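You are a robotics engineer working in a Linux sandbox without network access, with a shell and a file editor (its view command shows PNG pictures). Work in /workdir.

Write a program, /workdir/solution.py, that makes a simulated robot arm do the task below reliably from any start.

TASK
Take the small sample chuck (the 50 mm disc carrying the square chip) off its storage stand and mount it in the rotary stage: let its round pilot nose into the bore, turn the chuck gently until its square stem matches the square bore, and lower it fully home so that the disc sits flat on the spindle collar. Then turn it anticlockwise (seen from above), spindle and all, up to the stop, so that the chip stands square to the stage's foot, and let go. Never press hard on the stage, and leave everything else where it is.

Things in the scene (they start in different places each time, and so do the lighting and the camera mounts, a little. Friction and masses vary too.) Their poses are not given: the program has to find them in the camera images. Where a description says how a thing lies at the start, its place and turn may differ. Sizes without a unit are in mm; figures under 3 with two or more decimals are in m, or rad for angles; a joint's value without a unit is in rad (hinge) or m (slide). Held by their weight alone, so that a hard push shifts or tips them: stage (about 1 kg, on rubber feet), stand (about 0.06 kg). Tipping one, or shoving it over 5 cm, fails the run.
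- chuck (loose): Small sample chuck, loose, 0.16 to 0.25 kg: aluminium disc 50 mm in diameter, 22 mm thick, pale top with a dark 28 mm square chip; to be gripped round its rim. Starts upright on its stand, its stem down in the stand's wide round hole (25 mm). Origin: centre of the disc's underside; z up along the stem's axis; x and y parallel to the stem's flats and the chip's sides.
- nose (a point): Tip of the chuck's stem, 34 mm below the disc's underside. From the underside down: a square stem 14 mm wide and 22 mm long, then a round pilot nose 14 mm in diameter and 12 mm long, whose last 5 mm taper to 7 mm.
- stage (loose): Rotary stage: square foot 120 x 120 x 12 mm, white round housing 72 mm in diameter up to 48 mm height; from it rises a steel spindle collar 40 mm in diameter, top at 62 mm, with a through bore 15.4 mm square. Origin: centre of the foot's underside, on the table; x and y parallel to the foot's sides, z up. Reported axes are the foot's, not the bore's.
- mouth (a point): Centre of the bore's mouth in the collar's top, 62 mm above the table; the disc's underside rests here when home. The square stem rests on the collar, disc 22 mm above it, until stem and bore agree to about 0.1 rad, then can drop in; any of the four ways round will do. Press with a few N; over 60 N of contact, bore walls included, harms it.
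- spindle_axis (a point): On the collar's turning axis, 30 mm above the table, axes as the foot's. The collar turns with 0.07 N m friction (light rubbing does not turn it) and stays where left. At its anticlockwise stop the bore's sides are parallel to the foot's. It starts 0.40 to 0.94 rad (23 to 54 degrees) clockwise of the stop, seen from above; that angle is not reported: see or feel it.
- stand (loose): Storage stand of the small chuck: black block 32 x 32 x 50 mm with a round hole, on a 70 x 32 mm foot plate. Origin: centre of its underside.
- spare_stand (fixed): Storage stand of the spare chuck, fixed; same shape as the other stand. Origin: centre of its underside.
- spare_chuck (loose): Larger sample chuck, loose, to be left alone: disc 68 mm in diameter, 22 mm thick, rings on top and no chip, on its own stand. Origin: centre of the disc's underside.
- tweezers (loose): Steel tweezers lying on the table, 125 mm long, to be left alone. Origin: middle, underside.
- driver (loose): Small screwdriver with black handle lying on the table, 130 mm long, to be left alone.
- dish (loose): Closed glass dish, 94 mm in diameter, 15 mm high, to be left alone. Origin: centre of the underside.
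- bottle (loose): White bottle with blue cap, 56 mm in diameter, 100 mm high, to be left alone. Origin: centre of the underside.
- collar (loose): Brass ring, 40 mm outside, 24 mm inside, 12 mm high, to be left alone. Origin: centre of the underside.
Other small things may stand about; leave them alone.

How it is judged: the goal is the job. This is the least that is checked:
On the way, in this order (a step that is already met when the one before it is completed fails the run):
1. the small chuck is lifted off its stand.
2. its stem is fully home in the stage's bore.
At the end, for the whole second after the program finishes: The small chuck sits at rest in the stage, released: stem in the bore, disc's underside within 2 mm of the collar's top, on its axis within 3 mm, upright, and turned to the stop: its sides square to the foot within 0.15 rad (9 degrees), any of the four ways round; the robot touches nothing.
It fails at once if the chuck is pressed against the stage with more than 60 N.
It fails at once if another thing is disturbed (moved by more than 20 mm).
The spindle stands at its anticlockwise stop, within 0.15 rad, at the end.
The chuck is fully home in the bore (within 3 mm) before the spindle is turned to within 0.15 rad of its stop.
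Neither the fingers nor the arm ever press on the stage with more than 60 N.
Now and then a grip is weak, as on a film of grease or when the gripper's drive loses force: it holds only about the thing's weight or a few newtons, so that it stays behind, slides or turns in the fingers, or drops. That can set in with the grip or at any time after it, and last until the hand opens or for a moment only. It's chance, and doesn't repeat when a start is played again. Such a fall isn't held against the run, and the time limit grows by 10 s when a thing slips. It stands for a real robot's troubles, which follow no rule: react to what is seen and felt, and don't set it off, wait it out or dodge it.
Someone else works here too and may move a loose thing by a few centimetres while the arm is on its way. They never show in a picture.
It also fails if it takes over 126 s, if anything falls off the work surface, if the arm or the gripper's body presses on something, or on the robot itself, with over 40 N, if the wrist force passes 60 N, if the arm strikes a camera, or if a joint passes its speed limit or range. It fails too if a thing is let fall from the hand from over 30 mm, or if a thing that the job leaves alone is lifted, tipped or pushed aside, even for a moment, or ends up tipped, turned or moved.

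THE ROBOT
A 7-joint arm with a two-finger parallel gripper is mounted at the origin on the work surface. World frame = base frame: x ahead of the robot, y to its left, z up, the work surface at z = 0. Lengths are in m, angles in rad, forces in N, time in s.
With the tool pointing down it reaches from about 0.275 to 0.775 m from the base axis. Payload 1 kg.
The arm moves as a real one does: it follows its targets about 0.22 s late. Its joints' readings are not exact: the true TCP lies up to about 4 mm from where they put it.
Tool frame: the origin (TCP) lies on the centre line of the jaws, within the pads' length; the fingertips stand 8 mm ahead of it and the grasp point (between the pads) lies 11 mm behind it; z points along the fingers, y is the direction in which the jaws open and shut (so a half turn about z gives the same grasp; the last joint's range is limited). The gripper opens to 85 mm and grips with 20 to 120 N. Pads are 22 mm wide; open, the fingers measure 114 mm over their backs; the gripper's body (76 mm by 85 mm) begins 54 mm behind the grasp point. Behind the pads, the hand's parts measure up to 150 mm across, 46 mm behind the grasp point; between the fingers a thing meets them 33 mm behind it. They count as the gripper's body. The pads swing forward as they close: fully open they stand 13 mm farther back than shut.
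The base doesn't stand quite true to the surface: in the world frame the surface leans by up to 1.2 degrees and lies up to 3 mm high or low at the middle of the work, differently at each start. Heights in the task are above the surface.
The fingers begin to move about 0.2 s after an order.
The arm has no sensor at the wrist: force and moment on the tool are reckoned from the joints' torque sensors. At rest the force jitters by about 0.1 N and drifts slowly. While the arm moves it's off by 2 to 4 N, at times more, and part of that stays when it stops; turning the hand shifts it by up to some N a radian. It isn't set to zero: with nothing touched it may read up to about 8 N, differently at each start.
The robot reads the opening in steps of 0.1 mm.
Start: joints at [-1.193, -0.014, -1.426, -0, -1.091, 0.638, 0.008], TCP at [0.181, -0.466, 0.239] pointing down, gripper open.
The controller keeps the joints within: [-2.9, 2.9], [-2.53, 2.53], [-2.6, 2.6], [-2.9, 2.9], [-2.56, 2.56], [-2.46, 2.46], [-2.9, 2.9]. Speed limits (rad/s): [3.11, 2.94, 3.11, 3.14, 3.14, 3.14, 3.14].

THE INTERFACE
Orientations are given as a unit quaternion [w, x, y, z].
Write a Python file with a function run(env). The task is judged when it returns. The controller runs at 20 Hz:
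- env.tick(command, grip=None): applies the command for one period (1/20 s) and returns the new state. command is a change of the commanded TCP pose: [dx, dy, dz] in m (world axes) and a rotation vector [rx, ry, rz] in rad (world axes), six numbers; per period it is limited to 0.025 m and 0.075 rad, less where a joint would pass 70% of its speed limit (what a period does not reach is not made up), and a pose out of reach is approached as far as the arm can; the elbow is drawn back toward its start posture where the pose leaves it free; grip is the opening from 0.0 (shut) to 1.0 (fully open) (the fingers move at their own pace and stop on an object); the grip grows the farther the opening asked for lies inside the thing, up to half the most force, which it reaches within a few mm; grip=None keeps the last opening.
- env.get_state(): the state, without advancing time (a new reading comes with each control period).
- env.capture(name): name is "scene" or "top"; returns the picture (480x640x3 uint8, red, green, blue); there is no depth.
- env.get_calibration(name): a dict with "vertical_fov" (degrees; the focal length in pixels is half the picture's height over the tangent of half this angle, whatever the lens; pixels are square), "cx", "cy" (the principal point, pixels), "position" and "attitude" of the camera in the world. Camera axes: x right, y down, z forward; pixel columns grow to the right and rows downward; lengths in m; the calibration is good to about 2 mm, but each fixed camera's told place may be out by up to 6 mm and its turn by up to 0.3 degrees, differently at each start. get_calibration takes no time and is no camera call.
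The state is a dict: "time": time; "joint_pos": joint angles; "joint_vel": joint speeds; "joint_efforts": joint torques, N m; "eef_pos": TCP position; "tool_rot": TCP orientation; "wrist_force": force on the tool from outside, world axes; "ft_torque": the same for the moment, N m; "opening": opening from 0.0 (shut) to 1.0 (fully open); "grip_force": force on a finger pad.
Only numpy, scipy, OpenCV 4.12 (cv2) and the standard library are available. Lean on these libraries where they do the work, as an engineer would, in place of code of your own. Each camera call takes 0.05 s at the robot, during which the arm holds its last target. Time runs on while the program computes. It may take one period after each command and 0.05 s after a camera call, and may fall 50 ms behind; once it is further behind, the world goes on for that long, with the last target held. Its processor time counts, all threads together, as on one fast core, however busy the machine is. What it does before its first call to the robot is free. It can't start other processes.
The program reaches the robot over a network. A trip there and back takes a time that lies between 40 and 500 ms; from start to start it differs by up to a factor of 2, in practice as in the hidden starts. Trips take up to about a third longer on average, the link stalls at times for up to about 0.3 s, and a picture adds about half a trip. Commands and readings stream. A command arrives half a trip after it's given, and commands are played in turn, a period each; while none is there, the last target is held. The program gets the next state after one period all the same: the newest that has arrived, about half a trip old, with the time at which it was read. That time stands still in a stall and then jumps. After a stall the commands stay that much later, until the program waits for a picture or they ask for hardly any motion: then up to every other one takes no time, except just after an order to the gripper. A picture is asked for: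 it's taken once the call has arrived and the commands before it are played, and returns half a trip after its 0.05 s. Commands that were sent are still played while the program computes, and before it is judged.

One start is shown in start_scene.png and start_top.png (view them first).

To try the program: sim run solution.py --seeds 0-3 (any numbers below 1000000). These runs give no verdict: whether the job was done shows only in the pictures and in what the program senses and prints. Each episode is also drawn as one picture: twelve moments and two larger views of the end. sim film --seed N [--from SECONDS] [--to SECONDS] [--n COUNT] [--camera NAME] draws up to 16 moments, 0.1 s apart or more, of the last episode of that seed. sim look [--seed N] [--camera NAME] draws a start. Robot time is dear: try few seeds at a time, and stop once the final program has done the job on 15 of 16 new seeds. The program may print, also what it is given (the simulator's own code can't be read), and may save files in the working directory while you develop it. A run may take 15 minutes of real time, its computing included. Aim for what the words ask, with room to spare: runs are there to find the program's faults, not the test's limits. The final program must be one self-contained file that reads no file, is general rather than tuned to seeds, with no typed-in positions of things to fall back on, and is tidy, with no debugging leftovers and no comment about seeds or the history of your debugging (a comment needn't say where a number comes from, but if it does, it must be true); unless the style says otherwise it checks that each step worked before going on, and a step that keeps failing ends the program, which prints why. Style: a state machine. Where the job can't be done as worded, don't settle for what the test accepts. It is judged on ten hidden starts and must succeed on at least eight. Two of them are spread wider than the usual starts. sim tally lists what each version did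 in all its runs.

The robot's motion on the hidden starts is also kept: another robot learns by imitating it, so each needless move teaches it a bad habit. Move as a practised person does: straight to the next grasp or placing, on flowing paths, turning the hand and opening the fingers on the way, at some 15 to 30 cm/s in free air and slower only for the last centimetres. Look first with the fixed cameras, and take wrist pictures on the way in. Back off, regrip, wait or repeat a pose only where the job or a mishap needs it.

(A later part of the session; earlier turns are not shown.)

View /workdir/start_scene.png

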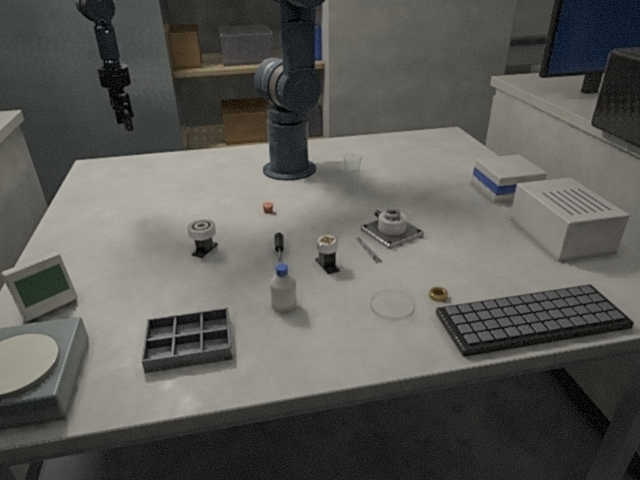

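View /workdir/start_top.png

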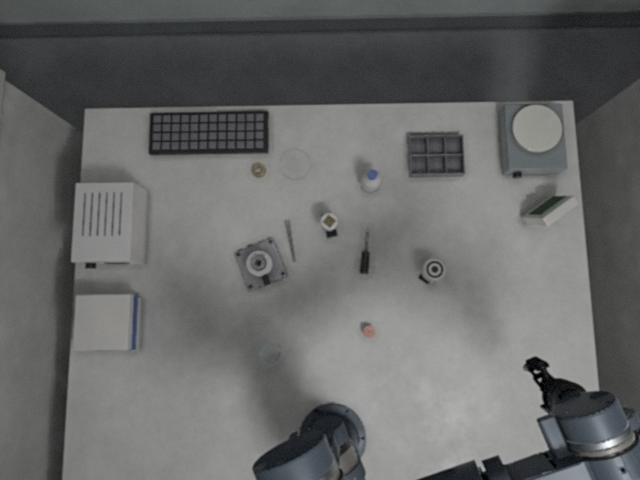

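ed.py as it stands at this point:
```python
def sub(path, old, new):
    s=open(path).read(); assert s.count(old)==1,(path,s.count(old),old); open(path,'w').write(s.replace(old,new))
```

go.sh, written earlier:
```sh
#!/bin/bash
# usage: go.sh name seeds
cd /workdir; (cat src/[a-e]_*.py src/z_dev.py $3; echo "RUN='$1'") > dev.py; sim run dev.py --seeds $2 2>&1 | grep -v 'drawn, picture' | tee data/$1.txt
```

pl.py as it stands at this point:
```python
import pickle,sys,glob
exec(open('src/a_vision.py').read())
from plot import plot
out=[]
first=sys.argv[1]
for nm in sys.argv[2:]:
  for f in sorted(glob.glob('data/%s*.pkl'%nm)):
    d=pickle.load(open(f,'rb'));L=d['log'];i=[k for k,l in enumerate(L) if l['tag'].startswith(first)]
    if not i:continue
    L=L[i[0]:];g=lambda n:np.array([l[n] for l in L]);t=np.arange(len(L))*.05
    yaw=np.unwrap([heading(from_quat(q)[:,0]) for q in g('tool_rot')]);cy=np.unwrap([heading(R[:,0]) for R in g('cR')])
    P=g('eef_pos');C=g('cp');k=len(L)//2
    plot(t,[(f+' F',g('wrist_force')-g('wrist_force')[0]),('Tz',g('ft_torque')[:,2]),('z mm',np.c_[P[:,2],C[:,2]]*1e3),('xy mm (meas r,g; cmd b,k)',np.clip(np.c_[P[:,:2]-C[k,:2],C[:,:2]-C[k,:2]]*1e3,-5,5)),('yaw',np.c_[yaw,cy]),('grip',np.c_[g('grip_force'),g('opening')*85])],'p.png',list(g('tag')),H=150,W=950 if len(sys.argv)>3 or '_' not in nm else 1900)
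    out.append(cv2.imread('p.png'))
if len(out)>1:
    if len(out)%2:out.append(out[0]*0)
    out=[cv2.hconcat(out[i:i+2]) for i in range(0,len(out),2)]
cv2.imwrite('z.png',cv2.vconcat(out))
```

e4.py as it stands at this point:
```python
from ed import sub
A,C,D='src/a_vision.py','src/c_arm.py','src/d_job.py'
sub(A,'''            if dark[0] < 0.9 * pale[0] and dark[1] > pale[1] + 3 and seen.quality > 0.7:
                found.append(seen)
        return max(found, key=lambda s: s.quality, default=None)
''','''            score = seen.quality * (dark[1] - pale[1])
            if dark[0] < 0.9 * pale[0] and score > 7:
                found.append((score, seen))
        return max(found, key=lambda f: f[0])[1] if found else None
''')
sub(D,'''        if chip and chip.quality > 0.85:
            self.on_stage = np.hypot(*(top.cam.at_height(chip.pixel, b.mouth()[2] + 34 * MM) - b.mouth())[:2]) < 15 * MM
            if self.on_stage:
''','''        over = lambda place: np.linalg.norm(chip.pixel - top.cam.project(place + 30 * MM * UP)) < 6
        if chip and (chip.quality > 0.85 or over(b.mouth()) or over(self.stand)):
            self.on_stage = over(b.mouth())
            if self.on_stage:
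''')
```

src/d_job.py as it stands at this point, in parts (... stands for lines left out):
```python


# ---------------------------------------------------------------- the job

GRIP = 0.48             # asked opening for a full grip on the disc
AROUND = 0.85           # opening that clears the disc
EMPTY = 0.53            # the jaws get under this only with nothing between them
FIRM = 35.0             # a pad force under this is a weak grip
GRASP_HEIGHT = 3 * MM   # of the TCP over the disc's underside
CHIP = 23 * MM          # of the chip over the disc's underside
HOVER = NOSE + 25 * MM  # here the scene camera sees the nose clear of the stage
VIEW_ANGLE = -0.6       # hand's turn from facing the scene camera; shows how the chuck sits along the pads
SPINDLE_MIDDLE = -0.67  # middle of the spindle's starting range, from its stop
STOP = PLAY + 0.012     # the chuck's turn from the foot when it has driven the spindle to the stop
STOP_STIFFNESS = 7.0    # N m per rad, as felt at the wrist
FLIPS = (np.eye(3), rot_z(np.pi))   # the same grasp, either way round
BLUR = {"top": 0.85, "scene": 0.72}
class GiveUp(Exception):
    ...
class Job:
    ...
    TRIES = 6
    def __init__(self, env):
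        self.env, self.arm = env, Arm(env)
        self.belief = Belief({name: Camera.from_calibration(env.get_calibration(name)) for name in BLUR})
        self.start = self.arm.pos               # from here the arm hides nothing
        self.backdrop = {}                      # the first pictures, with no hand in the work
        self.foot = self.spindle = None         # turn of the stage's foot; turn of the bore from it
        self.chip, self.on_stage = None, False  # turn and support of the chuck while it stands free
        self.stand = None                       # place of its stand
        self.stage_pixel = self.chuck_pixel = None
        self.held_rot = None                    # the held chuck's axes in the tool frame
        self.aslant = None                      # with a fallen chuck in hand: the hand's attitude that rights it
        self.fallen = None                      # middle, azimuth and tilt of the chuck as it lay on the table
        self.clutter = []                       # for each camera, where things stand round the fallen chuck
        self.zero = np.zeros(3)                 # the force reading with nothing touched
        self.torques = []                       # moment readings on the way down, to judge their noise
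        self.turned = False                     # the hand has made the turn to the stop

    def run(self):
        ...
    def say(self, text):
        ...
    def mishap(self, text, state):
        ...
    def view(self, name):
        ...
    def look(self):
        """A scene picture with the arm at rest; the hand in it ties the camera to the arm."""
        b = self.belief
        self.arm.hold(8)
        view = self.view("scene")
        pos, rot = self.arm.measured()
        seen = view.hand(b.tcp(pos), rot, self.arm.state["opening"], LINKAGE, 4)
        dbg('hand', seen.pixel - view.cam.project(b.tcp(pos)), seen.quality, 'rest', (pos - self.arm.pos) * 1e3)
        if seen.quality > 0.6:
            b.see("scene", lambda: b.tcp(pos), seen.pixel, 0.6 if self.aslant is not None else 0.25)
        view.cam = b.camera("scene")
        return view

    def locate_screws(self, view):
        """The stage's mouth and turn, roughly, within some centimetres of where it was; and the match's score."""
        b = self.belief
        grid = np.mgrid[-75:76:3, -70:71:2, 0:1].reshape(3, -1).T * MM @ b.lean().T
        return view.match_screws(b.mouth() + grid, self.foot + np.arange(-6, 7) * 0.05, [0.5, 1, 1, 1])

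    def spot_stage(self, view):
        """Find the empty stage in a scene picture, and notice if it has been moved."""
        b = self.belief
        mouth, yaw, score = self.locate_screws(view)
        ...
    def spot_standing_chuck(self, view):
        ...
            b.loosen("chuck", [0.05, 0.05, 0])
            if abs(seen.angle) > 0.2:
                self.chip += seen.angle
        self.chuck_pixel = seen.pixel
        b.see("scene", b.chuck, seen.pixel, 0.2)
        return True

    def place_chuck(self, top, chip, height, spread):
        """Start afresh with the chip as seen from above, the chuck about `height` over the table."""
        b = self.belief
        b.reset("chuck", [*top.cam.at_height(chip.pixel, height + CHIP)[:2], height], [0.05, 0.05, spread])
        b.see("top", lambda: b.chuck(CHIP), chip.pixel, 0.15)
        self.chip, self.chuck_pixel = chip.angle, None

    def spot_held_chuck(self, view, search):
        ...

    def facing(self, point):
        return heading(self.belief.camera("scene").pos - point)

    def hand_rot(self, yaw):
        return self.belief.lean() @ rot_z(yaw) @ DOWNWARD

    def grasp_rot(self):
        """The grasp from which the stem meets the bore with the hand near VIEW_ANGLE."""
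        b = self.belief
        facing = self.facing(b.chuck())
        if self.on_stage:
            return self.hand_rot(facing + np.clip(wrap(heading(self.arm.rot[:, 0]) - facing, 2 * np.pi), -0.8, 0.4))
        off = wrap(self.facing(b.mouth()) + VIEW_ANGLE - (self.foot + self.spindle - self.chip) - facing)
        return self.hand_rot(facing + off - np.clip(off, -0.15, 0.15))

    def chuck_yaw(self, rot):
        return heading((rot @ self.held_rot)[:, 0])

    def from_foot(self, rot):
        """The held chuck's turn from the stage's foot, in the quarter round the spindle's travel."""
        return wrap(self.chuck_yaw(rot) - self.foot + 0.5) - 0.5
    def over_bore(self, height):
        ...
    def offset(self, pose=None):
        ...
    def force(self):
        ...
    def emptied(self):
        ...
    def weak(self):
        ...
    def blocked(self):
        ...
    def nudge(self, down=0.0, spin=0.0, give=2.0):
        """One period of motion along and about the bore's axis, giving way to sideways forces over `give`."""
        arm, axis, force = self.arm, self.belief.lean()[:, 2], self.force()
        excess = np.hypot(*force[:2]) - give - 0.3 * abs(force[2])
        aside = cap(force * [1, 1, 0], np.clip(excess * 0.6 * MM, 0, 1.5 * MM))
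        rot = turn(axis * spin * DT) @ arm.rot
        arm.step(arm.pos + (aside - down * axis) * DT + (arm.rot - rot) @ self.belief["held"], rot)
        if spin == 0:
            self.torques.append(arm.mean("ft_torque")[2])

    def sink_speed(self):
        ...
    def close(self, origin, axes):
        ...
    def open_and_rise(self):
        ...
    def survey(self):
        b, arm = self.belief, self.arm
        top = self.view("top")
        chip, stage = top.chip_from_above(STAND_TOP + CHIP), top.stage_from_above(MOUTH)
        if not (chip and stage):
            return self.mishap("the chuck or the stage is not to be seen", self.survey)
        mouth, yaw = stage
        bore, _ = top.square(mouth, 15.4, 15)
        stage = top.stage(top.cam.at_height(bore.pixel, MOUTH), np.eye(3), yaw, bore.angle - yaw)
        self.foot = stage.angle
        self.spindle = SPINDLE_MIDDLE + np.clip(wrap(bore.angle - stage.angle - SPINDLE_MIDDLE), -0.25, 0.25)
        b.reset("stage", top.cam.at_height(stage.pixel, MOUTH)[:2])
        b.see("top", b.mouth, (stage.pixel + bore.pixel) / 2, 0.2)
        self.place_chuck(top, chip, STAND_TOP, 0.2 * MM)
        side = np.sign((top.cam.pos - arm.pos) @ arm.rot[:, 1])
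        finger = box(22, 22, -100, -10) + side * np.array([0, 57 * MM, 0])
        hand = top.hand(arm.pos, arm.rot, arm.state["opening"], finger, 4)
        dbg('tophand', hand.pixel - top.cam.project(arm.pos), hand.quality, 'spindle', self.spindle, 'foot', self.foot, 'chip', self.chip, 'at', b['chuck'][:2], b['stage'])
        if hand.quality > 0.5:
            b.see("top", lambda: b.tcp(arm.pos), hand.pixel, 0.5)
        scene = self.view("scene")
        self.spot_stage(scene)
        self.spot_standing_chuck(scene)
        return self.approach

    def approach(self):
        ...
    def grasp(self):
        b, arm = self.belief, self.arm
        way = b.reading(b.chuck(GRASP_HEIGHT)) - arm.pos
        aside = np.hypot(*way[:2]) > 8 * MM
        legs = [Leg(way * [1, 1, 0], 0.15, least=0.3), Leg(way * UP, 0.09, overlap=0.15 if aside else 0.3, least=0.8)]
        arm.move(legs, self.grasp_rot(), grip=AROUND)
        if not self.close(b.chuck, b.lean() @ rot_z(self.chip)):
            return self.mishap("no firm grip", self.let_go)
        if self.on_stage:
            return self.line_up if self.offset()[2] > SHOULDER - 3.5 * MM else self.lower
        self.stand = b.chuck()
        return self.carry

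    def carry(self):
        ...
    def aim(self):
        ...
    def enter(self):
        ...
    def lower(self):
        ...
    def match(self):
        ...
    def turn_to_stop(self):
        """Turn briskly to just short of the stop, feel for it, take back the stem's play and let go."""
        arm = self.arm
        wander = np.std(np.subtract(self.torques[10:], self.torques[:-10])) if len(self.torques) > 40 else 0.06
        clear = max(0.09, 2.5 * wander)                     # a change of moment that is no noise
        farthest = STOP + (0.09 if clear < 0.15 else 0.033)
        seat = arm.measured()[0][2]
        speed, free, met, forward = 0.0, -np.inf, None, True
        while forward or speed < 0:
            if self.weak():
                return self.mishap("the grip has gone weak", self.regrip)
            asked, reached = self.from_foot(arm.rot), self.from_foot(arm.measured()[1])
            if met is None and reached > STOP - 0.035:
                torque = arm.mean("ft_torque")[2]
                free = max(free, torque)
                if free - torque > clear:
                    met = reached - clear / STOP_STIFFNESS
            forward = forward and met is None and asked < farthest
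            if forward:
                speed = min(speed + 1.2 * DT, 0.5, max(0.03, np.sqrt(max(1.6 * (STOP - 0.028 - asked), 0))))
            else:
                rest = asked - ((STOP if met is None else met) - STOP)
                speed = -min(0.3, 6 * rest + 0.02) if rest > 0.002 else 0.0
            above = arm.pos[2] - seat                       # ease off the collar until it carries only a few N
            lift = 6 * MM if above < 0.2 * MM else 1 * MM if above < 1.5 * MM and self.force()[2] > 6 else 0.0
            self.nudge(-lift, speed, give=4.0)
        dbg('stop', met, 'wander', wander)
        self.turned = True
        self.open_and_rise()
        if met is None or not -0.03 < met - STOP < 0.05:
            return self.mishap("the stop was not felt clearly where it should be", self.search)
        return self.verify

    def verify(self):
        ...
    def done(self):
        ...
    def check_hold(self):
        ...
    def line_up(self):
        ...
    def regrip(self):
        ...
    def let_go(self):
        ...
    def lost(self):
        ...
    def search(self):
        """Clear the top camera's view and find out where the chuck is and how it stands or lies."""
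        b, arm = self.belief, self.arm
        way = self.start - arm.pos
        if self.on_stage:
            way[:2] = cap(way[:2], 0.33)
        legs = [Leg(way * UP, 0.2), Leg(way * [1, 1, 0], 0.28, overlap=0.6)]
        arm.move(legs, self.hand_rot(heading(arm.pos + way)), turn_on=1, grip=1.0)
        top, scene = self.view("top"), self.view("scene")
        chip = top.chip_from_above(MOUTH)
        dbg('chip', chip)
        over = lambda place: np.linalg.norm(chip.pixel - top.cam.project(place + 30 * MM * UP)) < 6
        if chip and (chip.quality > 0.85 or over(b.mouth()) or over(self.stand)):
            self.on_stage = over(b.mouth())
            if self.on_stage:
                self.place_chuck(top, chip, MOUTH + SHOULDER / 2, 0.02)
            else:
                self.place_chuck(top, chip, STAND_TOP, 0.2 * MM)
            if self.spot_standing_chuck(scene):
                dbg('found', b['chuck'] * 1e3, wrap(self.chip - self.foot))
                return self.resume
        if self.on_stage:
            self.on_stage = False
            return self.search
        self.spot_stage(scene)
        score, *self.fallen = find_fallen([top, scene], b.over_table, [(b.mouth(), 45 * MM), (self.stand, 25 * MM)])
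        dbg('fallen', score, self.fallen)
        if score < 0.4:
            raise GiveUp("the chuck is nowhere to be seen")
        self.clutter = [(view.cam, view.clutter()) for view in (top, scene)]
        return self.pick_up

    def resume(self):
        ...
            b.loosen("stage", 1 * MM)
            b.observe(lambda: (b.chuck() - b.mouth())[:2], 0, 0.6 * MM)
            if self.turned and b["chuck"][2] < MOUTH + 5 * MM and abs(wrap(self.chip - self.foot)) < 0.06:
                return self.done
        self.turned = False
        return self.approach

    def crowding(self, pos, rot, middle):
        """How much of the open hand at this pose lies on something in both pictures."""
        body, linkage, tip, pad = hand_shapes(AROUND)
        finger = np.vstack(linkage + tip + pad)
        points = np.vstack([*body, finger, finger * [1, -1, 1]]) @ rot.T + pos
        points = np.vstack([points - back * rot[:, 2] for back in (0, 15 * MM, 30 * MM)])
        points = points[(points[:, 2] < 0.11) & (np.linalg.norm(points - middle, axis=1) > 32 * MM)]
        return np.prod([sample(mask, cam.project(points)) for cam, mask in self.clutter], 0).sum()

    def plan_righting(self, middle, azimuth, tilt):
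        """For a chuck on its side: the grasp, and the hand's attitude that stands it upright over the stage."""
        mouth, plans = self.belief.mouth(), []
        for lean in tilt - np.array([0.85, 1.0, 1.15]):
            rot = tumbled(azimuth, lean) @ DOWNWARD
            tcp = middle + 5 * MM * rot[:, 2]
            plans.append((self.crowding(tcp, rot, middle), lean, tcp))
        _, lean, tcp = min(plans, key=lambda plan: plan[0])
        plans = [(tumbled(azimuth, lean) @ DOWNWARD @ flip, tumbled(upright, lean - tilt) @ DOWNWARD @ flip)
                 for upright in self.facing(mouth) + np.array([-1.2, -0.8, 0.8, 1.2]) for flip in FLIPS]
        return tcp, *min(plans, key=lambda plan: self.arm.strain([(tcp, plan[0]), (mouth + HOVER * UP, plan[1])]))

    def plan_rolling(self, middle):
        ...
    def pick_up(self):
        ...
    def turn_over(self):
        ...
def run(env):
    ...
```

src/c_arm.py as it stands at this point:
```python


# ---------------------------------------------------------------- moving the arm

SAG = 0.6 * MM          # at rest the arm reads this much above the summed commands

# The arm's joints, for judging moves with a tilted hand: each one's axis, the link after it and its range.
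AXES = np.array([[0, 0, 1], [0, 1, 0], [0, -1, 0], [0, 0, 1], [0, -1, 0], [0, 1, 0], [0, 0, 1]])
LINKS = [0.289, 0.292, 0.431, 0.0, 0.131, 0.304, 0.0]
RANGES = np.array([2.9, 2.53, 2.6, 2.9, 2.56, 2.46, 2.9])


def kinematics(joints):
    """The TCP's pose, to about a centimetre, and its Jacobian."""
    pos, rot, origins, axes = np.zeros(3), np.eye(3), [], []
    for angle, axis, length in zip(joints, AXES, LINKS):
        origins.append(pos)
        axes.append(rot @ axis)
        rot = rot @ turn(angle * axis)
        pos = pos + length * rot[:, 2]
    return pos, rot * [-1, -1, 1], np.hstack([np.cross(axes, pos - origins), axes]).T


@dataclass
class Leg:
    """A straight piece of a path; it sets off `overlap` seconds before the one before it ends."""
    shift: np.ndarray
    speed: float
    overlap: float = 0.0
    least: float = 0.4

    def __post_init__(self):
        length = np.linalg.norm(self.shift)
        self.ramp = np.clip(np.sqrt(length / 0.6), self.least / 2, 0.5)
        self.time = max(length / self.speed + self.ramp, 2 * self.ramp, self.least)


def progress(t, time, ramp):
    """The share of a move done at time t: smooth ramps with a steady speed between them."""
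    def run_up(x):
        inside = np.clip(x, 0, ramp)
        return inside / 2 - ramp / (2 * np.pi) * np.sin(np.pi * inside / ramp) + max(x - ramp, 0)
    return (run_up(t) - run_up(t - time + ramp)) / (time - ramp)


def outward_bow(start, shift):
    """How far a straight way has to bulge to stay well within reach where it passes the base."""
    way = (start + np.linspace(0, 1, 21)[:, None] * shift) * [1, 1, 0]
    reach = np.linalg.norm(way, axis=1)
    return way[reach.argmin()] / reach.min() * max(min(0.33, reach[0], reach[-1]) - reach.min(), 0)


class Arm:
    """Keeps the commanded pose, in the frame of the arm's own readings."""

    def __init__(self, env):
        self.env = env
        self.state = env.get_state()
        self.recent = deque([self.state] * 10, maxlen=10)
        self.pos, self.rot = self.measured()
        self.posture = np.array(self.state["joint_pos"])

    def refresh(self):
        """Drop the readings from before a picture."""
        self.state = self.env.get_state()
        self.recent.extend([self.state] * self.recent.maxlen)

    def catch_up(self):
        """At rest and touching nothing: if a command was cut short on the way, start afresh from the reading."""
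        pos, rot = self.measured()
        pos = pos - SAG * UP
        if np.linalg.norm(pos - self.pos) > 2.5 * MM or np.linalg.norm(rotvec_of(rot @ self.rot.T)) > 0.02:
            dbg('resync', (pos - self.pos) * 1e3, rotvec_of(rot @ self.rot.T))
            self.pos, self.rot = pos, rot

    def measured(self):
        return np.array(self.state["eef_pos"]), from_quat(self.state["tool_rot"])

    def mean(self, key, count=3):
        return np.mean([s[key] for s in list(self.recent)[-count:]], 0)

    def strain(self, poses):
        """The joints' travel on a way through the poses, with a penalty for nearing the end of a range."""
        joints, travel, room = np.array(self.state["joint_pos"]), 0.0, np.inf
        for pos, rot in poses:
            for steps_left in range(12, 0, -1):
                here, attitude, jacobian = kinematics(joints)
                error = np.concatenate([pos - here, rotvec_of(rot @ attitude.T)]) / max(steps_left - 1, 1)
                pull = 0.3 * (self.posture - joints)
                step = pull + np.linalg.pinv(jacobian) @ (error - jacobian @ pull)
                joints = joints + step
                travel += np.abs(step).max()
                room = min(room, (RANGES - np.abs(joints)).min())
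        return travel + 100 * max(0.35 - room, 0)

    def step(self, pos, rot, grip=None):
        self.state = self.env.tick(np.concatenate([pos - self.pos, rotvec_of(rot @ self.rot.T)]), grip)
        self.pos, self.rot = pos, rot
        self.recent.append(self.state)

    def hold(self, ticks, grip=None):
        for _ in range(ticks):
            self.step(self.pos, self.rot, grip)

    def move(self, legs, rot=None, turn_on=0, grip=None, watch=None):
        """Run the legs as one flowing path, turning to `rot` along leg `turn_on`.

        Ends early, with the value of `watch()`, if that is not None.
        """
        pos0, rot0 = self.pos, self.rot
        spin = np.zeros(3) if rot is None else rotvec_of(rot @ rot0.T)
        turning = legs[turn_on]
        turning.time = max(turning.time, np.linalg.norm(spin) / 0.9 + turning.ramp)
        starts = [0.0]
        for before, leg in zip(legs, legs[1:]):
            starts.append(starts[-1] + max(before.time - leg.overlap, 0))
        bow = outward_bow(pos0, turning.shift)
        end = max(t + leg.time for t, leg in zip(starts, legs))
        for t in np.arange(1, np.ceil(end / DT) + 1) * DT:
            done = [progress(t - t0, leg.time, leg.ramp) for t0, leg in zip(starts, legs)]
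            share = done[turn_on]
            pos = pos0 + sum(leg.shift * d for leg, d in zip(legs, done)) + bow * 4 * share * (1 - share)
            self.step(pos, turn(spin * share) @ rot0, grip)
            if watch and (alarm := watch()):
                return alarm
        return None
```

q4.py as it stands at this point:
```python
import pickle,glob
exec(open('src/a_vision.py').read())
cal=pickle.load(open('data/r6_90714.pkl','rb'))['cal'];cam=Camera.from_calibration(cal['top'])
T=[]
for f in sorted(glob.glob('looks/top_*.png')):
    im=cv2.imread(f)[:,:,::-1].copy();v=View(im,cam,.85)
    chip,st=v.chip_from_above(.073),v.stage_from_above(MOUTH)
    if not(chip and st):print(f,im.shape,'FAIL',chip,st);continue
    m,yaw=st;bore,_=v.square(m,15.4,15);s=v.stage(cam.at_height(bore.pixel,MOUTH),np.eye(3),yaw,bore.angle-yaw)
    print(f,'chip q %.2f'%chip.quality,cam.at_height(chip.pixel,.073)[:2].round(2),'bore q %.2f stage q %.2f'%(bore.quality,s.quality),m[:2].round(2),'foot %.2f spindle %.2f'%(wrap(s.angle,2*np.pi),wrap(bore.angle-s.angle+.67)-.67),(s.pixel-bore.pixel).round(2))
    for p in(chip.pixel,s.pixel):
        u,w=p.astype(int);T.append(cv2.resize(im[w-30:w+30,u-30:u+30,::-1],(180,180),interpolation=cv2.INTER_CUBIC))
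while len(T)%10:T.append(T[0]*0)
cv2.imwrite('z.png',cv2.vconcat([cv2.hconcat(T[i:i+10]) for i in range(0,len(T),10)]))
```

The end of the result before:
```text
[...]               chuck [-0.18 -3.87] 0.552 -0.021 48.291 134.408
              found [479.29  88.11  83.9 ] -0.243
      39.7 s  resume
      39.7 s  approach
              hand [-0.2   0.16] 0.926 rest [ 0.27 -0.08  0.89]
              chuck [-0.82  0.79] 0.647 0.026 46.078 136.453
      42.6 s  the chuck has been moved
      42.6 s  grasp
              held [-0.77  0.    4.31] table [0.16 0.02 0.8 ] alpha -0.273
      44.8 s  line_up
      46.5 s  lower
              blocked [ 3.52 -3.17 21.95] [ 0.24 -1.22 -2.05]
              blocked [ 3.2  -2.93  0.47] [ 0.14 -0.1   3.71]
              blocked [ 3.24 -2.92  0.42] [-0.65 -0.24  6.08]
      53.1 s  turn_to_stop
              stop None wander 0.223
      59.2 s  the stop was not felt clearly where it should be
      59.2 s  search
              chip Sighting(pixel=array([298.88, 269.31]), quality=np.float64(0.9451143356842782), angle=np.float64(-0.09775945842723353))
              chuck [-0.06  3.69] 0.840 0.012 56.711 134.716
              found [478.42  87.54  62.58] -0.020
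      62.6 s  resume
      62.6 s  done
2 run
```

```bash
cd /workdir && cat > e5.py <<'EOF'
from ed import sub
A,C,D='src/a_vision.py','src/c_arm.py','src/d_job.py'
sub(D,'''        if self.on_stage:
            return self.line_up if self.offset()[2] > SHOULDER - 3.5 * MM else self.lower
''','''        if self.on_stage:
            b.loosen("stage", np.hypot(*self.offset()[:2]))
            b.observe(lambda: self.offset()[:2], 0, 0.6 * MM)
            return self.line_up if self.offset()[2] > SHOULDER - 3.5 * MM else self.lower
''')
sub(D,'''        b = self.belief
        self.fallen = None
        if self.on_stage:
            b.loosen("stage", 1 * MM)
            b.observe(lambda: (b.chuck() - b.mouth())[:2], 0, 0.6 * MM)
            if self.turned and b["chuck"][2] < MOUTH + 5 * MM and abs(wrap(self.chip - self.foot)) < 0.06:
                return self.done
        self.turned = False
''','''        home = self.on_stage and self.belief["chuck"][2] < MOUTH + 5 * MM
        if home and self.turned and abs(wrap(self.chip - self.foot)) < 0.06:
            return self.done
        self.fallen, self.turned = None, False
''')
sub(D,'''        if spin == 0:
            self.torques.append(arm.mean("ft_torque")[2])
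''','''        if spin == 0 and self.aslant is None:
            self.wander.append(abs(arm.mean("ft_torque")[2] - arm.mean("ft_torque", 3, ago=10)[2]))
''')
sub(D,'''        wander = np.std(np.subtract(self.torques[10:], self.torques[:-10])) if len(self.torques) > 40 else 0.06
        clear = max(0.09, 2.5 * wander)                     # a change of moment that is no noise
''','''        wander = np.percentile(self.wander, 75) if len(self.wander) > 30 else 0.065
        clear = max(0.09, 2.2 * wander)                     # a change of moment that is no noise
''')
sub(D,'''        self.torques = []                       # moment readings on the way down, to judge their noise
''','''        self.wander = []                        # changes of the moment reading on the way down: its noise
''')
sub(C,'deque([self.state] * 10, maxlen=10)','deque([self.state] * 13, maxlen=13)')
sub(C,'''    def mean(self, key, count=3):
        return np.mean([s[key] for s in list(self.recent)[-count:]], 0)
''','''    def mean(self, key, count=3, ago=0):
        return np.mean([self.recent[-1 - ago - i][key] for i in range(count)], 0)
''')
EOF
python3 e5.py
cat > xmiss.py <<'EOF'
_aim=Job.aim
def aim(self):
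    r=_aim(self);self.naim=getattr(self,'naim',0)+1
    if self.naim==1:
        self._e=self.over_bore
        def ob(h):
            p,R=self._e(h);self.over_bore=self._e;return p+[.006,.007,0],R
        self.over_bore=ob;self.spindle+=0.27*np.sign(SPINDLE_MIDDLE-self.spindle)
    return r
Job.aim=aim
EOF
./go.sh m1 34-35 xmiss.py; python3 pl.py enter m1
```

View /workdir/z.png

```text
seed 34: ran (36.04 s, 0.7 s of it while the program computed)
  peaks (forces smoothed over 0.04 s; joint_speed as a share of its limit): {'wrist_N': 27.56, 'joint_speed': 0.42}
  printed:
    name m1_14082
       0.0 s  survey
              tophand [2.41 0.62] 0.897 spindle -0.521 foot 0.170 chip 1.140 at [ 0.48 -0.15] [0.47 0.24]
              stage [-0.54 -0.6 ] 0.716 0.630 0.015
              chuck [-1.05  0.48] 0.795 0.136 57.560 134.488
       1.1 s  approach
              hand [-0.88  0.11] 0.889 rest [ 0.17 -0.36  0.76]
              chuck [-0.48 -0.03] 0.717 0.190 57.064 136.660
       5.1 s  grasp
              held [-0.43  0.    4.59] table [-0.36 -0.    0.33] alpha 0.401
       7.2 s  carry
       9.9 s  aim
              hand [-0.   -0.02] 0.870 rest [0.9  0.11 1.78]
              heldseen [ 0.   -0.01] 0.903
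              stage [ 0.04 -0.08] 0.715 0.631 0.010
              held [-0.41 -0.    4.58] table [-0.33 -0.    0.34]
      11.2 s  enter
              blocked [ 6.77  6.81 33.47] [-1.25 -1.31 16.37]
      14.5 s  the nose has missed the bore
      14.5 s  check_hold
              hand [0.07 0.19] 0.771 rest [ 0.78 -0.19  2.42]
              heldseen [0.04 0.13] 0.898
              check [ 6.91  6.88 33.27] 0.637 [0.   2.   0.01]
      16.6 s  aim
              hand [0.05 0.39] 0.761 rest [ 0.18 -0.51  0.52]
              heldseen [0.15 0.3 ] 0.904
              stage [ 0.05 -0.08] 0.721 0.630 0.010
              held [-0.63  0.    4.49] table [-0.47 -0.02  0.3 ]
      17.8 s  enter
              inbore [ 0.06 -0.43 26.62] [-0.33 -1.06  0.13]
      21.5 s  lower
              blocked [0.09 0.6  0.31] [ 1.91 -4.55  9.49]
      27.2 s  turn_to_stop
              stop 0.105 wander 0.057
      33.3 s  verify
              hand [0.   0.29] 0.926 rest [-0.   -0.39  0.32]
              final [0.2  0.14] 0.708 -0.016
      34.4 s  done
seed 35: ran (38.11 s, 0.7 s of it while the program computed)
  peaks (forces smoothed over 0.04 s; joint_speed as a share of its limit): {'wrist_N': 21.76, 'joint_speed': 0.4}; upsets: ['stage was moved 22 mm at 10.0 s']
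  printed:
    name m1_51074
       0.0 s  survey
              tophand [1.94 0.16] 0.862 spindle -0.458 foot 5.933 chip 0.324 at [ 0.67 -0.05] [0.4  0.25]
              stage [-2.57  0.07] 0.805 0.700 0.008
              chuck [-3.32  0.87] 0.915 0.059 25.488 112.751
       1.4 s  approach
              hand [0.04 1.47] 0.899 rest [ 0.2  -0.37  0.94]
              chuck [ 0.01 -0.01] 0.893 -0.005 25.322 121.526
       5.9 s  grasp
              held [-0.7   0.    4.77] table [ 1.44 -0.08  0.24] alpha 0.193
       8.0 s  carry
      10.6 s  aim
              hand [ 0.42 -0.02] 0.861 rest [ 0.33 -0.15  1.65]
              heldseen [0.17 0.4 ] 0.908
              stage [-6.73  1.41] 0.663 0.700 0.017
      11.9 s  the stage has been moved
              held [-1.94 -0.02  5.96] table [ 0.96 -0.14  0.26]
      11.9 s  enter
              blocked [ 6.71  6.53 34.77] [-3.79 -1.62 21.65]
      15.3 s  the nose has missed the bore
      15.3 s  check_hold
              hand [ 0.03 -0.17] 0.745 rest [ 1.05 -0.29  3.06]
              heldseen [-0.21 -0.17] 0.828
              check [ 6.72  6.5  34.94] 0.700 [-3.   -0.    0.01]
      17.4 s  aim
              hand [ 0.   -0.01] 0.771 rest [ 0.01 -0.21  0.5 ]
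              heldseen [-0.06  0.03] 0.904
              stage [-0.05 -0.01] 0.666 0.700 0.016
              held [-1.45 -0.02  5.86] table [ 1.28 -0.18  0.32]
      18.6 s  enter
              inbore [ 0.03 -0.41 26.85] [ 0.19 -1.68  0.16]
      22.5 s  lower
              blocked [ 0.13 -0.13 22.31] [-0.26 -2.73  3.83]
      23.7 s  the stem rests on the collar
      23.7 s  check_hold
              hand [ 0.07 -0.2 ] 0.764 rest [ 0.34 -0.19  1.29]
              heldseen [-0.06  0.06] 0.881
              check [ 0.28 -0.08 21.65] 0.700 [-3.   -0.    0.01]
      25.0 s  match
              matched 0.061
      26.2 s  lower
              blocked [-0.16 -0.41  0.79] [-2.7  -2.23  4.06]
      29.7 s  turn_to_stop
              stop 0.099 wander 0.044
      35.2 s  verify
              hand [-0.04  0.62] 0.946 rest [ 0.03 -0.35  0.5 ]
              final [-0.08 -0.12] 0.893 -0.021
      36.5 s  done
2 run
```

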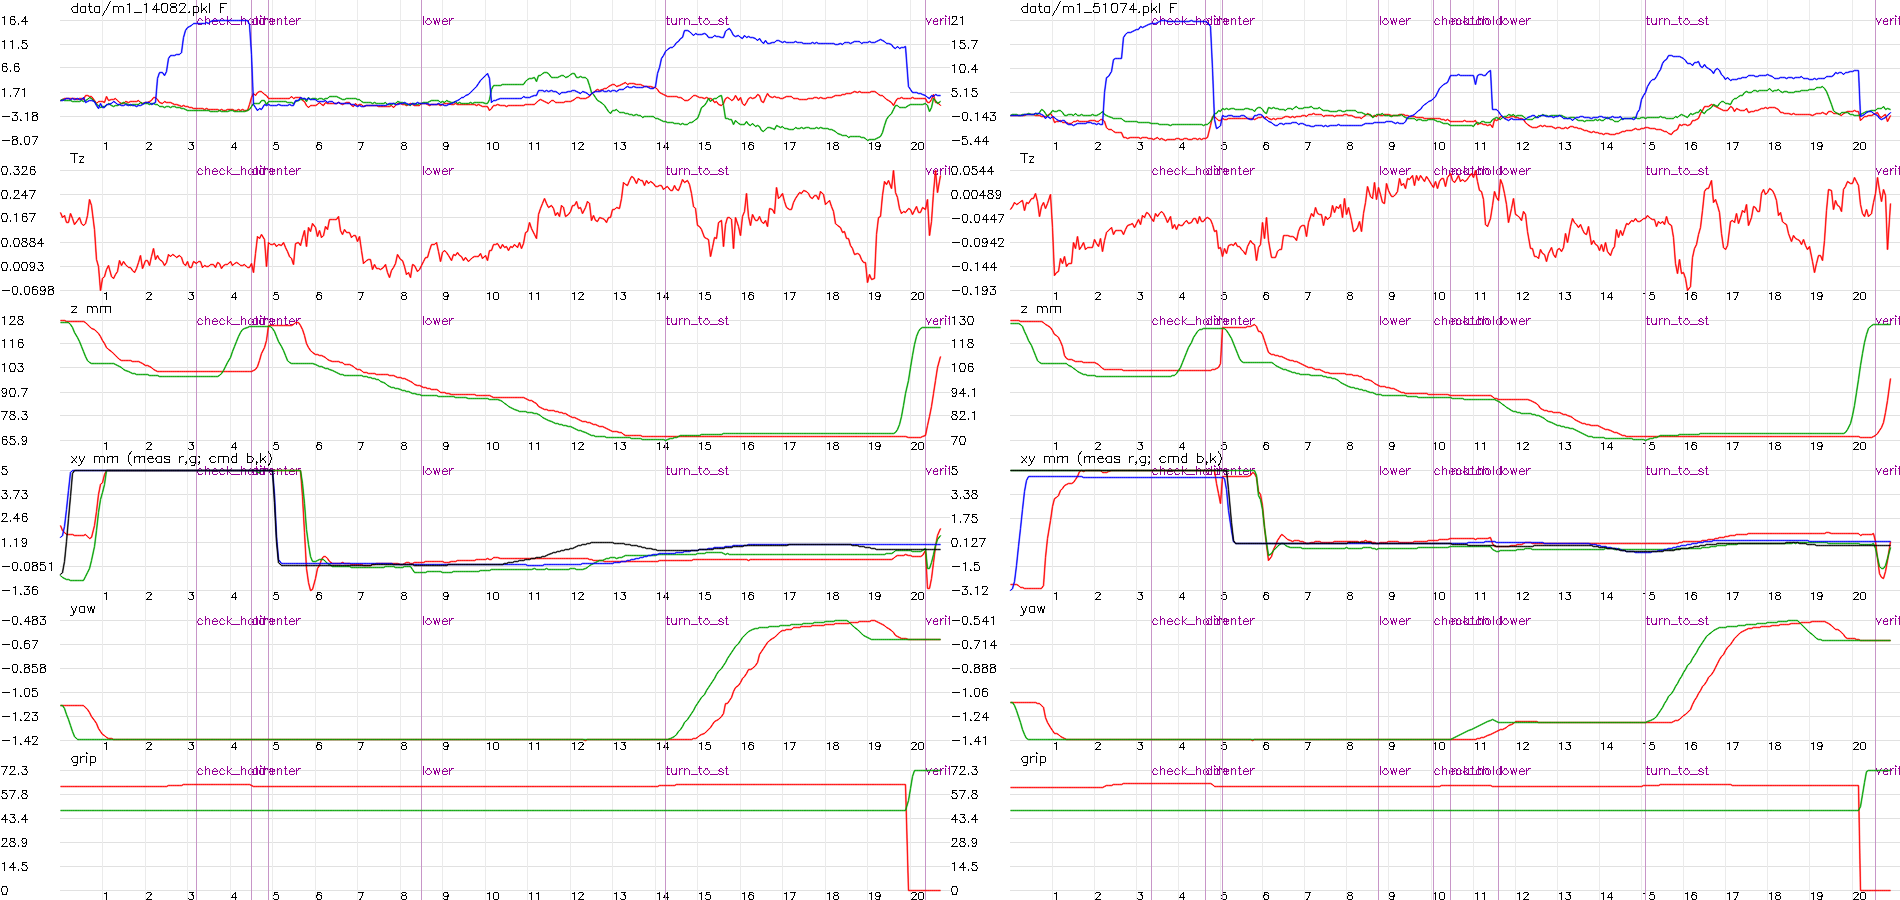

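```bash
cd /workdir && for s in $(seq 240 279); do p=$(sim look --seed $s --camera top | awk '{print $2}'); cp $p looks/top_$s.png; done; python3 q4.py | awk '/FAIL/||$4<0.8'; cat > q6.py <<'EOF'
import pickle,glob
exec(open('src/a_vision.py').read())
cal=pickle.load(open('data/r6_90714.pkl','rb'))['cal'];cam=Camera.from_calibration(cal['top'])
ref=cv2.imread('looks/top_231.png');rows=[]
d=pickle.load(open('data/r6_95050.pkl','rb'));g=cv2.cvtColor(d['pics'][0][2],cv2.COLOR_RGB2GRAY)
u,w=200,224
blob=cv2.GaussianBlur(g,(0,0),1)[w-10:w+10,u-10:u+10]
yy,xx=np.mgrid[-9:10,-9:10];r=np.hypot(xx,yy)
cv2.imwrite('p.png',cv2.resize(g[w-20:w+20,u-20:u+20],(400,400)))
for f in sorted(glob.glob('looks/top_*.png')):
    im=cv2.imread(f)[:,:,::-1].copy();v=View(im,cam,.85)
    chip=cam.at_height(v.chip_from_above(.073).pixel,.073);m,_=v.stage_from_above(MOUTH)
    b=cv2.GaussianBlur(im[...,2].astype('f4')-im[...,0],(0,0),2);b[:,:200]=0;b[260:]=0;b[:130]=0;y,x=np.unravel_index(b.argmax(),b.shape);bot=cam.at_height(np.array([x,y]),.1)
    gg=cv2.cvtColor(im,cv2.COLOR_RGB2GRAY);best=None
    t=g[w-11:w+12,u-11:u+12] if False else None
    T=(np.cos(r/3.0*2*np.pi*.5)).astype('f4')
    rows.append((f,im,chip,m,bot))
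import itertools
# radial ring template learned from a known spare
g0=cv2.cvtColor(d['pics'][0][2],cv2.COLOR_RGB2GRAY)
c=cv2.HoughCircles(g0[200:250,170:220],cv2.HOUGH_GRADIENT,1,30,param1=60,param2=10,minRadius=5,maxRadius=14)[0][0];u,w=int(round(c[0]))+170,int(round(c[1]))+200
T=g0[w-11:w+12,u-11:u+12];out=[]
for f,im,chip,m,bot in rows:
    s=cv2.matchTemplate(cv2.cvtColor(im,cv2.COLOR_RGB2GRAY),T,cv2.TM_CCOEFF_NORMED);y,x=np.unravel_index(s.argmax(),s.shape);sp=cam.at_height(np.array([x+11,y+11]),.072)
    D=lambda a,b:np.hypot(*(a-b)[:2])*1e3
    out.append((D(chip,sp),D(m,sp),D(chip,bot),D(m,bot),D(chip,m),s.max(),int(f[-7:-4])))
out=np.array(out);np.set_printoptions(precision=1,suppress=True)
for k,n in enumerate(['chuck-spare','stage-spare','chuck-bottle','stage-bottle','chuck-stage']):
    o=out[np.argsort(out[:,k])[:6]];print(n,o[:,k],o[:,6],o[:,5])
EOF
python3 q6.py
```

```text
looks/top_205.png chip q 0.73 [0.54 0.13] bore q 0.80 stage q 0.58 [0.57 0.3 ] foot 0.12 spindle -0.84 [ 0.06 -0.39]
chuck-spare [ 91.  116.  133.3 147.1 149.  154.5] [233. 203. 234. 238. 235. 266.] [0.8 0.7 0.8 0.8 0.9 0.8]
stage-spare [  3.5   4.4 128.6 139.7 162.6 163.2] [270. 228. 210. 267. 243. 271.] [0.6 0.6 0.7 0.8 0.8 0.7]
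chuck-bottle [ 82.  132.1 141.4 146.6 165.  178.5] [240. 217. 276. 233. 256. 278.] [0.7 0.9 0.8 0.8 0.9 0.9]
stage-bottle [119.4 141.8 145.1 153.1 159.5 164.9] [222. 206. 243. 244. 231. 271.] [0.8 0.8 0.8 0.7 0.7 0.7]
chuck-stage [126.6 136.1 137.3 149.7 161.4 167.8] [253. 251. 258. 241. 256. 273.] [0.6 0.8 0.8 0.9 0.9 0.9]
```

```bash
cd /workdir && cat > e6.py <<'EOF'
from ed import sub
A,C,D='src/a_vision.py','src/c_arm.py','src/d_job.py'
s=open(D).read()
i=s.index('    def crowding(');j=s.index('    def plan_righting(')
s=s[:i]+s[j:]
i=s.index('    def grasp_rot(');j=s.index('    def chuck_yaw(')
s=s[:i]+'''    def crowding(self, pos, rot, middle, opening=AROUND):
        """How much of the open hand at this pose lies, in both pictures, on something besides the chuck."""
        body, linkage, tip, pad = hand_shapes(opening)
        finger = np.vstack(linkage + tip + pad)
        points = np.vstack([*body, finger, finger * [1, -1, 1]]) @ rot.T + pos
        points = np.vstack([points - back * rot[:, 2] for back in (0, 15 * MM, 30 * MM)])
        points = points[(points[:, 2] < 0.11) & (np.linalg.norm(points - middle, axis=1) > 32 * MM)]
        return np.prod([sample(mask, cam.project(points)) for cam, mask in self.clutter], 0).sum()

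    def grasp_rot(self):
        """A grasp clear of the chuck's neighbours, from which the stem meets the bore near VIEW_ANGLE."""
        b = self.belief
        facing = self.facing(b.chuck())
        if self.on_stage:
            return self.hand_rot(facing + np.clip(wrap(heading(self.arm.rot[:, 0]) - facing, 2 * np.pi), -0.8, 0.4))
        wanted = self.facing(b.mouth()) + VIEW_ANGLE - (self.foot + self.spindle - self.chip)

        def cost(yaw):
            crowding = self.crowding(b.chuck(-5 * MM), self.hand_rot(yaw), b.chuck(DISC / 2), 1.0)
            return max(crowding - 0.5, 0) + 3 * max(abs(wrap(yaw - wanted)) - 0.15, 0) + 0.5 * abs(yaw - facing)
        dbg('crowd', np.array([self.crowding(b.chuck(-5 * MM), self.hand_rot(y), b.chuck(DISC / 2), 1.0) for y in facing + np.arange(-9, 10) * 0.1]), wrap(wanted - facing))
        return self.hand_rot(min(facing + np.arange(-9, 10) * 0.1, key=cost))

'''+s[j:]
open(D,'w').write(s)
sub(D,'''        arm.move(legs, self.grasp_rot(), grip=AROUND)
''','''        arm.move(legs, self.hand_rot(heading(arm.rot[:, 0])), grip=AROUND)
''')
sub(D,'''        self.spot_standing_chuck(scene)
        return self.approach
''','''        self.spot_standing_chuck(scene)
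        self.note_clutter(top, scene)
        return self.approach
''')
sub(D,'''        self.clutter = [(view.cam, view.clutter()) for view in (top, scene)]
''','''        self.note_clutter(top, scene)
''')
sub(D,'''    def place_chuck(''','''    def note_clutter(self, top, scene):
        self.clutter = [(self.belief.camera("top"), top.clutter()), (self.belief.camera("scene"), scene.clutter())]

    def place_chuck(''')
sub(D,"where things stand round the fallen chuck","the camera and where its picture shows things")
sub(D,"# for each camera, the camera and","# each camera, and")
sub(D,"AROUND = 0.85 ","AROUND = 0.82 ")
EOF
python3 e6.py; ./go.sh r7 231,233,240
```

```text
seed 231: ran (28.66 s, 0.58 s of it while the program computed)
  peaks (forces smoothed over 0.04 s; joint_speed as a share of its limit): {'wrist_N': 22.08, 'joint_speed': 0.24}; upsets: ['stage was moved 26 mm at 10.0 s']
  printed:
    name r7_67167
       0.0 s  survey
              tophand [ 1.62 -2.26] 0.876 spindle -0.420 foot 0.354 chip -0.108 at [0.66 0.28] [ 0.67 -0.14]
              stage [-2.39 -1.4 ] 0.640 0.621 -0.004
              chuck [-2.65  0.46] 0.881 0.007 43.760 125.085
       1.0 s  approach
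              crowd [0.93 1.08 0.19 0.   0.   0.   0.   0.   0.   0.   0.   0.   0.   0.   0.   0.03 0.   0.   0.  ] -0.224
              hand [-1.17  1.64] 0.904 rest [ 0.22 -0.22  1.31]
              chuck [-0.33  0.13] 0.844 -0.028 44.347 127.825
       6.1 s  grasp
              held [-0.64  0.    4.65] table [ 2.13  0.28 -0.4 ] alpha -0.099
       8.1 s  carry
      10.8 s  aim
              hand [-0.08  0.14] 0.897 rest [ 0.67 -0.27  1.59]
              heldseen [ 1.52 -0.26] 0.794
              tilted [1.4  0.13] 0.802 0.058
              stage [-7.88  5.2 ] 0.568 0.641 -0.009
      11.8 s  the stage has been moved
              held [-6.95 -0.09  7.49] table [ 1.7   0.23 -0.47]
      11.8 s  enter
              inbore [-0.57  0.03 26.02] [-1.88  4.15  1.34]
      15.4 s  lower
              blocked [-0.42  1.62 -0.62] [-5.05 -2.32  3.65]
      20.8 s  turn_to_stop
              stop 0.114 wander 0.037
      26.1 s  verify
              hand [-0.12  0.53] 0.881 rest [-0.16  0.15  0.22]
              final [-0.1   0.61] 0.733 -0.009
      27.1 s  done
seed 233: ran (42.6 s, 1.65 s of it while the program computed)
  peaks (forces smoothed over 0.04 s; joint_speed as a share of its limit): {'wrist_N': 30.77, 'joint_speed': 0.3}
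  printed:
    name r7_38387
       0.0 s  survey
              tophand [-0.38  0.17] 0.820 spindle -0.420 foot 0.338 chip 0.618 at [ 0.58 -0.15] [0.54 0.25]
              stage [-2.31  0.88] 0.407 0.581 -0.176
              chuck [-1.85  0.13] 0.946 -0.059 51.499 112.375
       1.1 s  approach
              crowd [ 1.4   4.83 11.84 22.75 28.31 34.4  46.21 55.66 62.05 65.25 65.57 62.96 58.   53.23 46.09 38.45 30.68 23.38 20.1 ] -0.255
              hand [-0.39 -1.79] 0.768 rest [ 0.18 -0.35  0.86]
              chuck [0.01 0.  ] 0.934 -0.036 50.861 111.382
       5.1 s  grasp
              held [-0.67  0.    4.41] table [-2.76 -0.1  -0.22] alpha -0.900
       7.2 s  carry
       9.7 s  aim
              hand [1.3  0.99] 0.658 rest [ 1.09 -0.09  2.17]
              heldseen [-0.16 -1.53] 0.942
              tilted [-0.11 -1.58] 0.948 -0.018
              stage [ 1.02 -1.77] 0.636 0.609 0.001
      10.8 s  the stage has been moved
              held [-0.99  0.    0.68] table [-2.5  -0.11 -0.03]
      10.8 s  enter
              blocked [ 0.49 -0.74 44.75] [-6.7  -3.17 30.43]
      12.9 s  the nose has missed the bore
      12.9 s  check_hold
              hand [0.24 1.31] 0.647 rest [ 0.52 -0.73  6.75]
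              heldseen [0.12 0.19] 0.914
              check [ 1.3  -0.87 44.86] 0.599 [-3.    2.    0.01]
      15.0 s  aim
              hand [0.15 0.16] 0.646 rest [ 0.06 -0.38  0.33]
              heldseen [0.11 0.21] 0.934
              stage [-0.07  0.09] 0.645 0.616 -0.001
              held [-0.72  0.01 -0.61] table [-1.95 -0.1   0.14]
      16.0 s  enter
              blocked [ 0.6   0.82 44.92] [-3.99 -1.17 21.04]
      18.1 s  the nose has missed the bore
      18.1 s  check_hold
              hand [ 0.07 -0.08] 0.682 rest [0.64 0.82 6.92]
              heldseen [-0.03  0.16] 0.923
              check [ 0.64  0.83 44.82] 0.594 [-3.    2.    0.01]
      20.1 s  aim
              hand [0.04 0.43] 0.675 rest [-0.21  0.18  0.25]
              heldseen [0.14 0.45] 0.932
              stage [-0.05  0.02] 0.644 0.614 -0.001
              held [-0.73  0.01 -0.43] table [-1.9  -0.1   0.16]
      21.2 s  enter
              blocked [ 1.17  0.26 44.39] [-4.83 -0.28 31.24]
      23.3 s  the nose has missed the bore
      23.3 s  check_hold
              hand [0.   0.11] 0.632 rest [1.17 0.24 6.39]
              heldseen [0.   0.16] 0.930
              check [ 1.19  0.26 44.32] 0.588 [-3.    2.    0.01]
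      25.4 s  aim
              hand [-0.03  0.19] 0.643 rest [ 0.07 -0.31  0.45]
              heldseen [0.   0.06] 0.938
              stage [-0.05  0.04] 0.650 0.611 -0.002
              held [-0.74  0.01 -0.46] table [-1.86 -0.1   0.17]
      26.4 s  enter
              blocked [ 1.07  0.29 44.26] [-5.4  -1.65 31.1 ]
      28.4 s  the nose has missed the bore
      28.4 s  check_hold
              hand [0.01 0.03] 0.626 rest [1.07 0.27 6.26]
              heldseen [-0.04  0.03] 0.926
              check [ 1.07  0.28 44.25] 0.590 [-3.    2.    0.01]
      30.5 s  aim
              hand [0.02 0.14] 0.663 rest [-0.02 -0.28  0.21]
              heldseen [0.08 0.02] 0.941
              stage [-0.03  0.03] 0.648 0.608 -0.001
              held [-0.73  0.01 -0.49] table [-1.84 -0.1   0.17]
      31.5 s  enter
              blocked [ 1.13  0.07 44.25] [-5.29 -0.09 32.11]
      33.6 s  the nose has missed the bore
      33.6 s  check_hold
              hand [0.03 0.01] 0.632 rest [1.14 0.05 6.37]
              heldseen [-0.03 -0.02] 0.924
              check [ 1.14  0.07 44.26] 0.593 [-3.    2.    0.01]
      35.5 s  aim
              hand [0.   0.22] 0.666 rest [ 0.08 -0.48  0.26]
              heldseen [-0.   -0.02] 0.937
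              stage [-0.03  0.02] 0.646 0.611 -0.001
              held [-0.71  0.01 -0.56] table [-1.82 -0.1   0.18]
      36.7 s  enter
              blocked [ 1.16  0.09 44.28] [-5.27 -0.4  31.73]
      38.8 s  the nose has missed the bore
      38.8 s  check_hold
              hand [0.02 0.01] 0.637 rest [1.17 0.06 6.27]
              heldseen [-0.01 -0.05] 0.928
              check [ 1.16  0.08 44.29] 0.589 [-3.    2.    0.01]
    Giving up: step 'aim' keeps failing.
seed 240: ran (59.16 s, 1.11 s of it while the program computed)
  peaks (forces smoothed over 0.04 s; joint_speed as a share of its limit): {'wrist_N': 28.26, 'joint_speed': 0.27}
  printed:
    name r7_99098
       0.0 s  survey
              tophand [2.15 2.99] 0.822 spindle -0.920 foot 6.078 chip 1.089 at [ 0.7  -0.05] [0.59 0.3 ]
              stage [-1.44  2.98] 0.514 0.614 0.146
              chuck [ 0.1  -0.19] 0.916 0.026 34.040 119.880
       1.0 s  approach
              crowd [ 0.    0.    0.    0.    0.    0.    0.    0.    1.12  4.45  5.91  7.7   8.67 13.   17.44 19.81 24.06 28.89 39.44] -0.259
              hand [ 0.09 -0.32] 0.885 rest [ 0.24 -0.34  1.09]
              chuck [-0.06  0.02] 0.928 0.038 35.677 125.938
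       5.3 s  grasp
              held [-0.63 -0.    4.27] table [-0.46  0.18 -0.77] alpha -0.199
       7.4 s  carry
       9.8 s  aim
              hand [ 0.49 -0.6 ] 0.905 rest [ 0.35 -0.54  1.22]
              heldseen [-0.12 -0.29] 0.867
              stage [-0.14  0.43] 0.546 0.611 0.145
              held [-0.94  0.02  4.42] table [-0.83  0.22 -1.03]
      10.8 s  enter
              inbore [ 0.06 -0.08 26.7 ] [0.45 0.54 0.06]
      14.1 s  lower
              blocked [ 0.57 -0.09  4.61] [-4.77  3.08 20.28]
      19.8 s  the chuck does not come home as it should
      19.8 s  check_hold
              hand [0.09 0.21] 0.915 rest [ 0.25 -0.91  4.33]
              heldseen [-0.18  0.18] 0.846
              check [ 0.57 -0.16  4.23] 0.555 [-12.     6.    -0.15]
      21.8 s  aim
              hand [0.08 0.43] 0.893 rest [ 0.27 -1.09  0.45]
              heldseen [0.08 0.28] 0.810
              stage [-1.31 -0.16] 0.544 0.595 0.156
      22.7 s  the stage has been moved
              held [-0.68  0.05  4.23] table [-0.59  0.23 -0.95]
      22.7 s  enter
              inbore [-0.1   0.04 26.79] [-1.31  4.18  0.41]
      26.1 s  lower
              blocked [-0.46  1.65  4.19] [-0.43 -7.87 15.03]
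      32.0 s  the chuck does not come home as it should
      32.0 s  check_hold
              hand [-0.07  0.09] 0.915 rest [ 0.57 -0.11  3.89]
              heldseen [-0.13  0.24] 0.867
              check [-0.41  1.63  3.95] 0.536 [-6.    4.   -0.09]
      32.9 s  regrip
      33.3 s  approach
              hand [0.19 0.48] 0.883 rest [-0.06 -0.39  0.1 ]
              chuck [0.4  0.19] 0.855 0.010 42.092 126.398
      35.1 s  grasp
              held [-0.53  0.    4.5 ] table [-0.53  0.27 -0.9 ] alpha -0.387
      37.1 s  lower
              blocked [0.12 0.12 3.6 ] [-3.24 -1.33 17.47]
      38.6 s  the chuck does not come home as it should
      38.6 s  check_hold
              hand [-0.06  0.04] 0.922 rest [ 0.4  -0.2   2.11]
              heldseen [ 0.18 -0.05] 0.861
              check [0.13 0.2  3.67] 0.540 [ 6.   -8.    0.16]
      40.7 s  aim
              hand [-0.02  0.17] 0.907 rest [-0.04 -0.56  0.45]
              heldseen [0.01 0.06] 0.863
              stage [-0.93 -0.41] 0.558 0.613 0.006
              held [-0.45  0.07  4.31] table [-0.36  0.24 -0.88]
      41.7 s  enter
              inbore [-0.18 -0.54 26.77] [-2.73 -2.22  1.54]
      45.0 s  lower
              blocked [-1.03 -0.56  3.47] [-7.24  2.13 14.38]
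      49.3 s  turn_to_stop
              stop 0.138 wander 0.027
      56.7 s  verify
              hand [-0.03  0.27] 0.886 rest [ 0.02 -0.66  0.12]
              final [-0.49 -1.36] 0.829 0.086
      57.6 s  done
3 run
```

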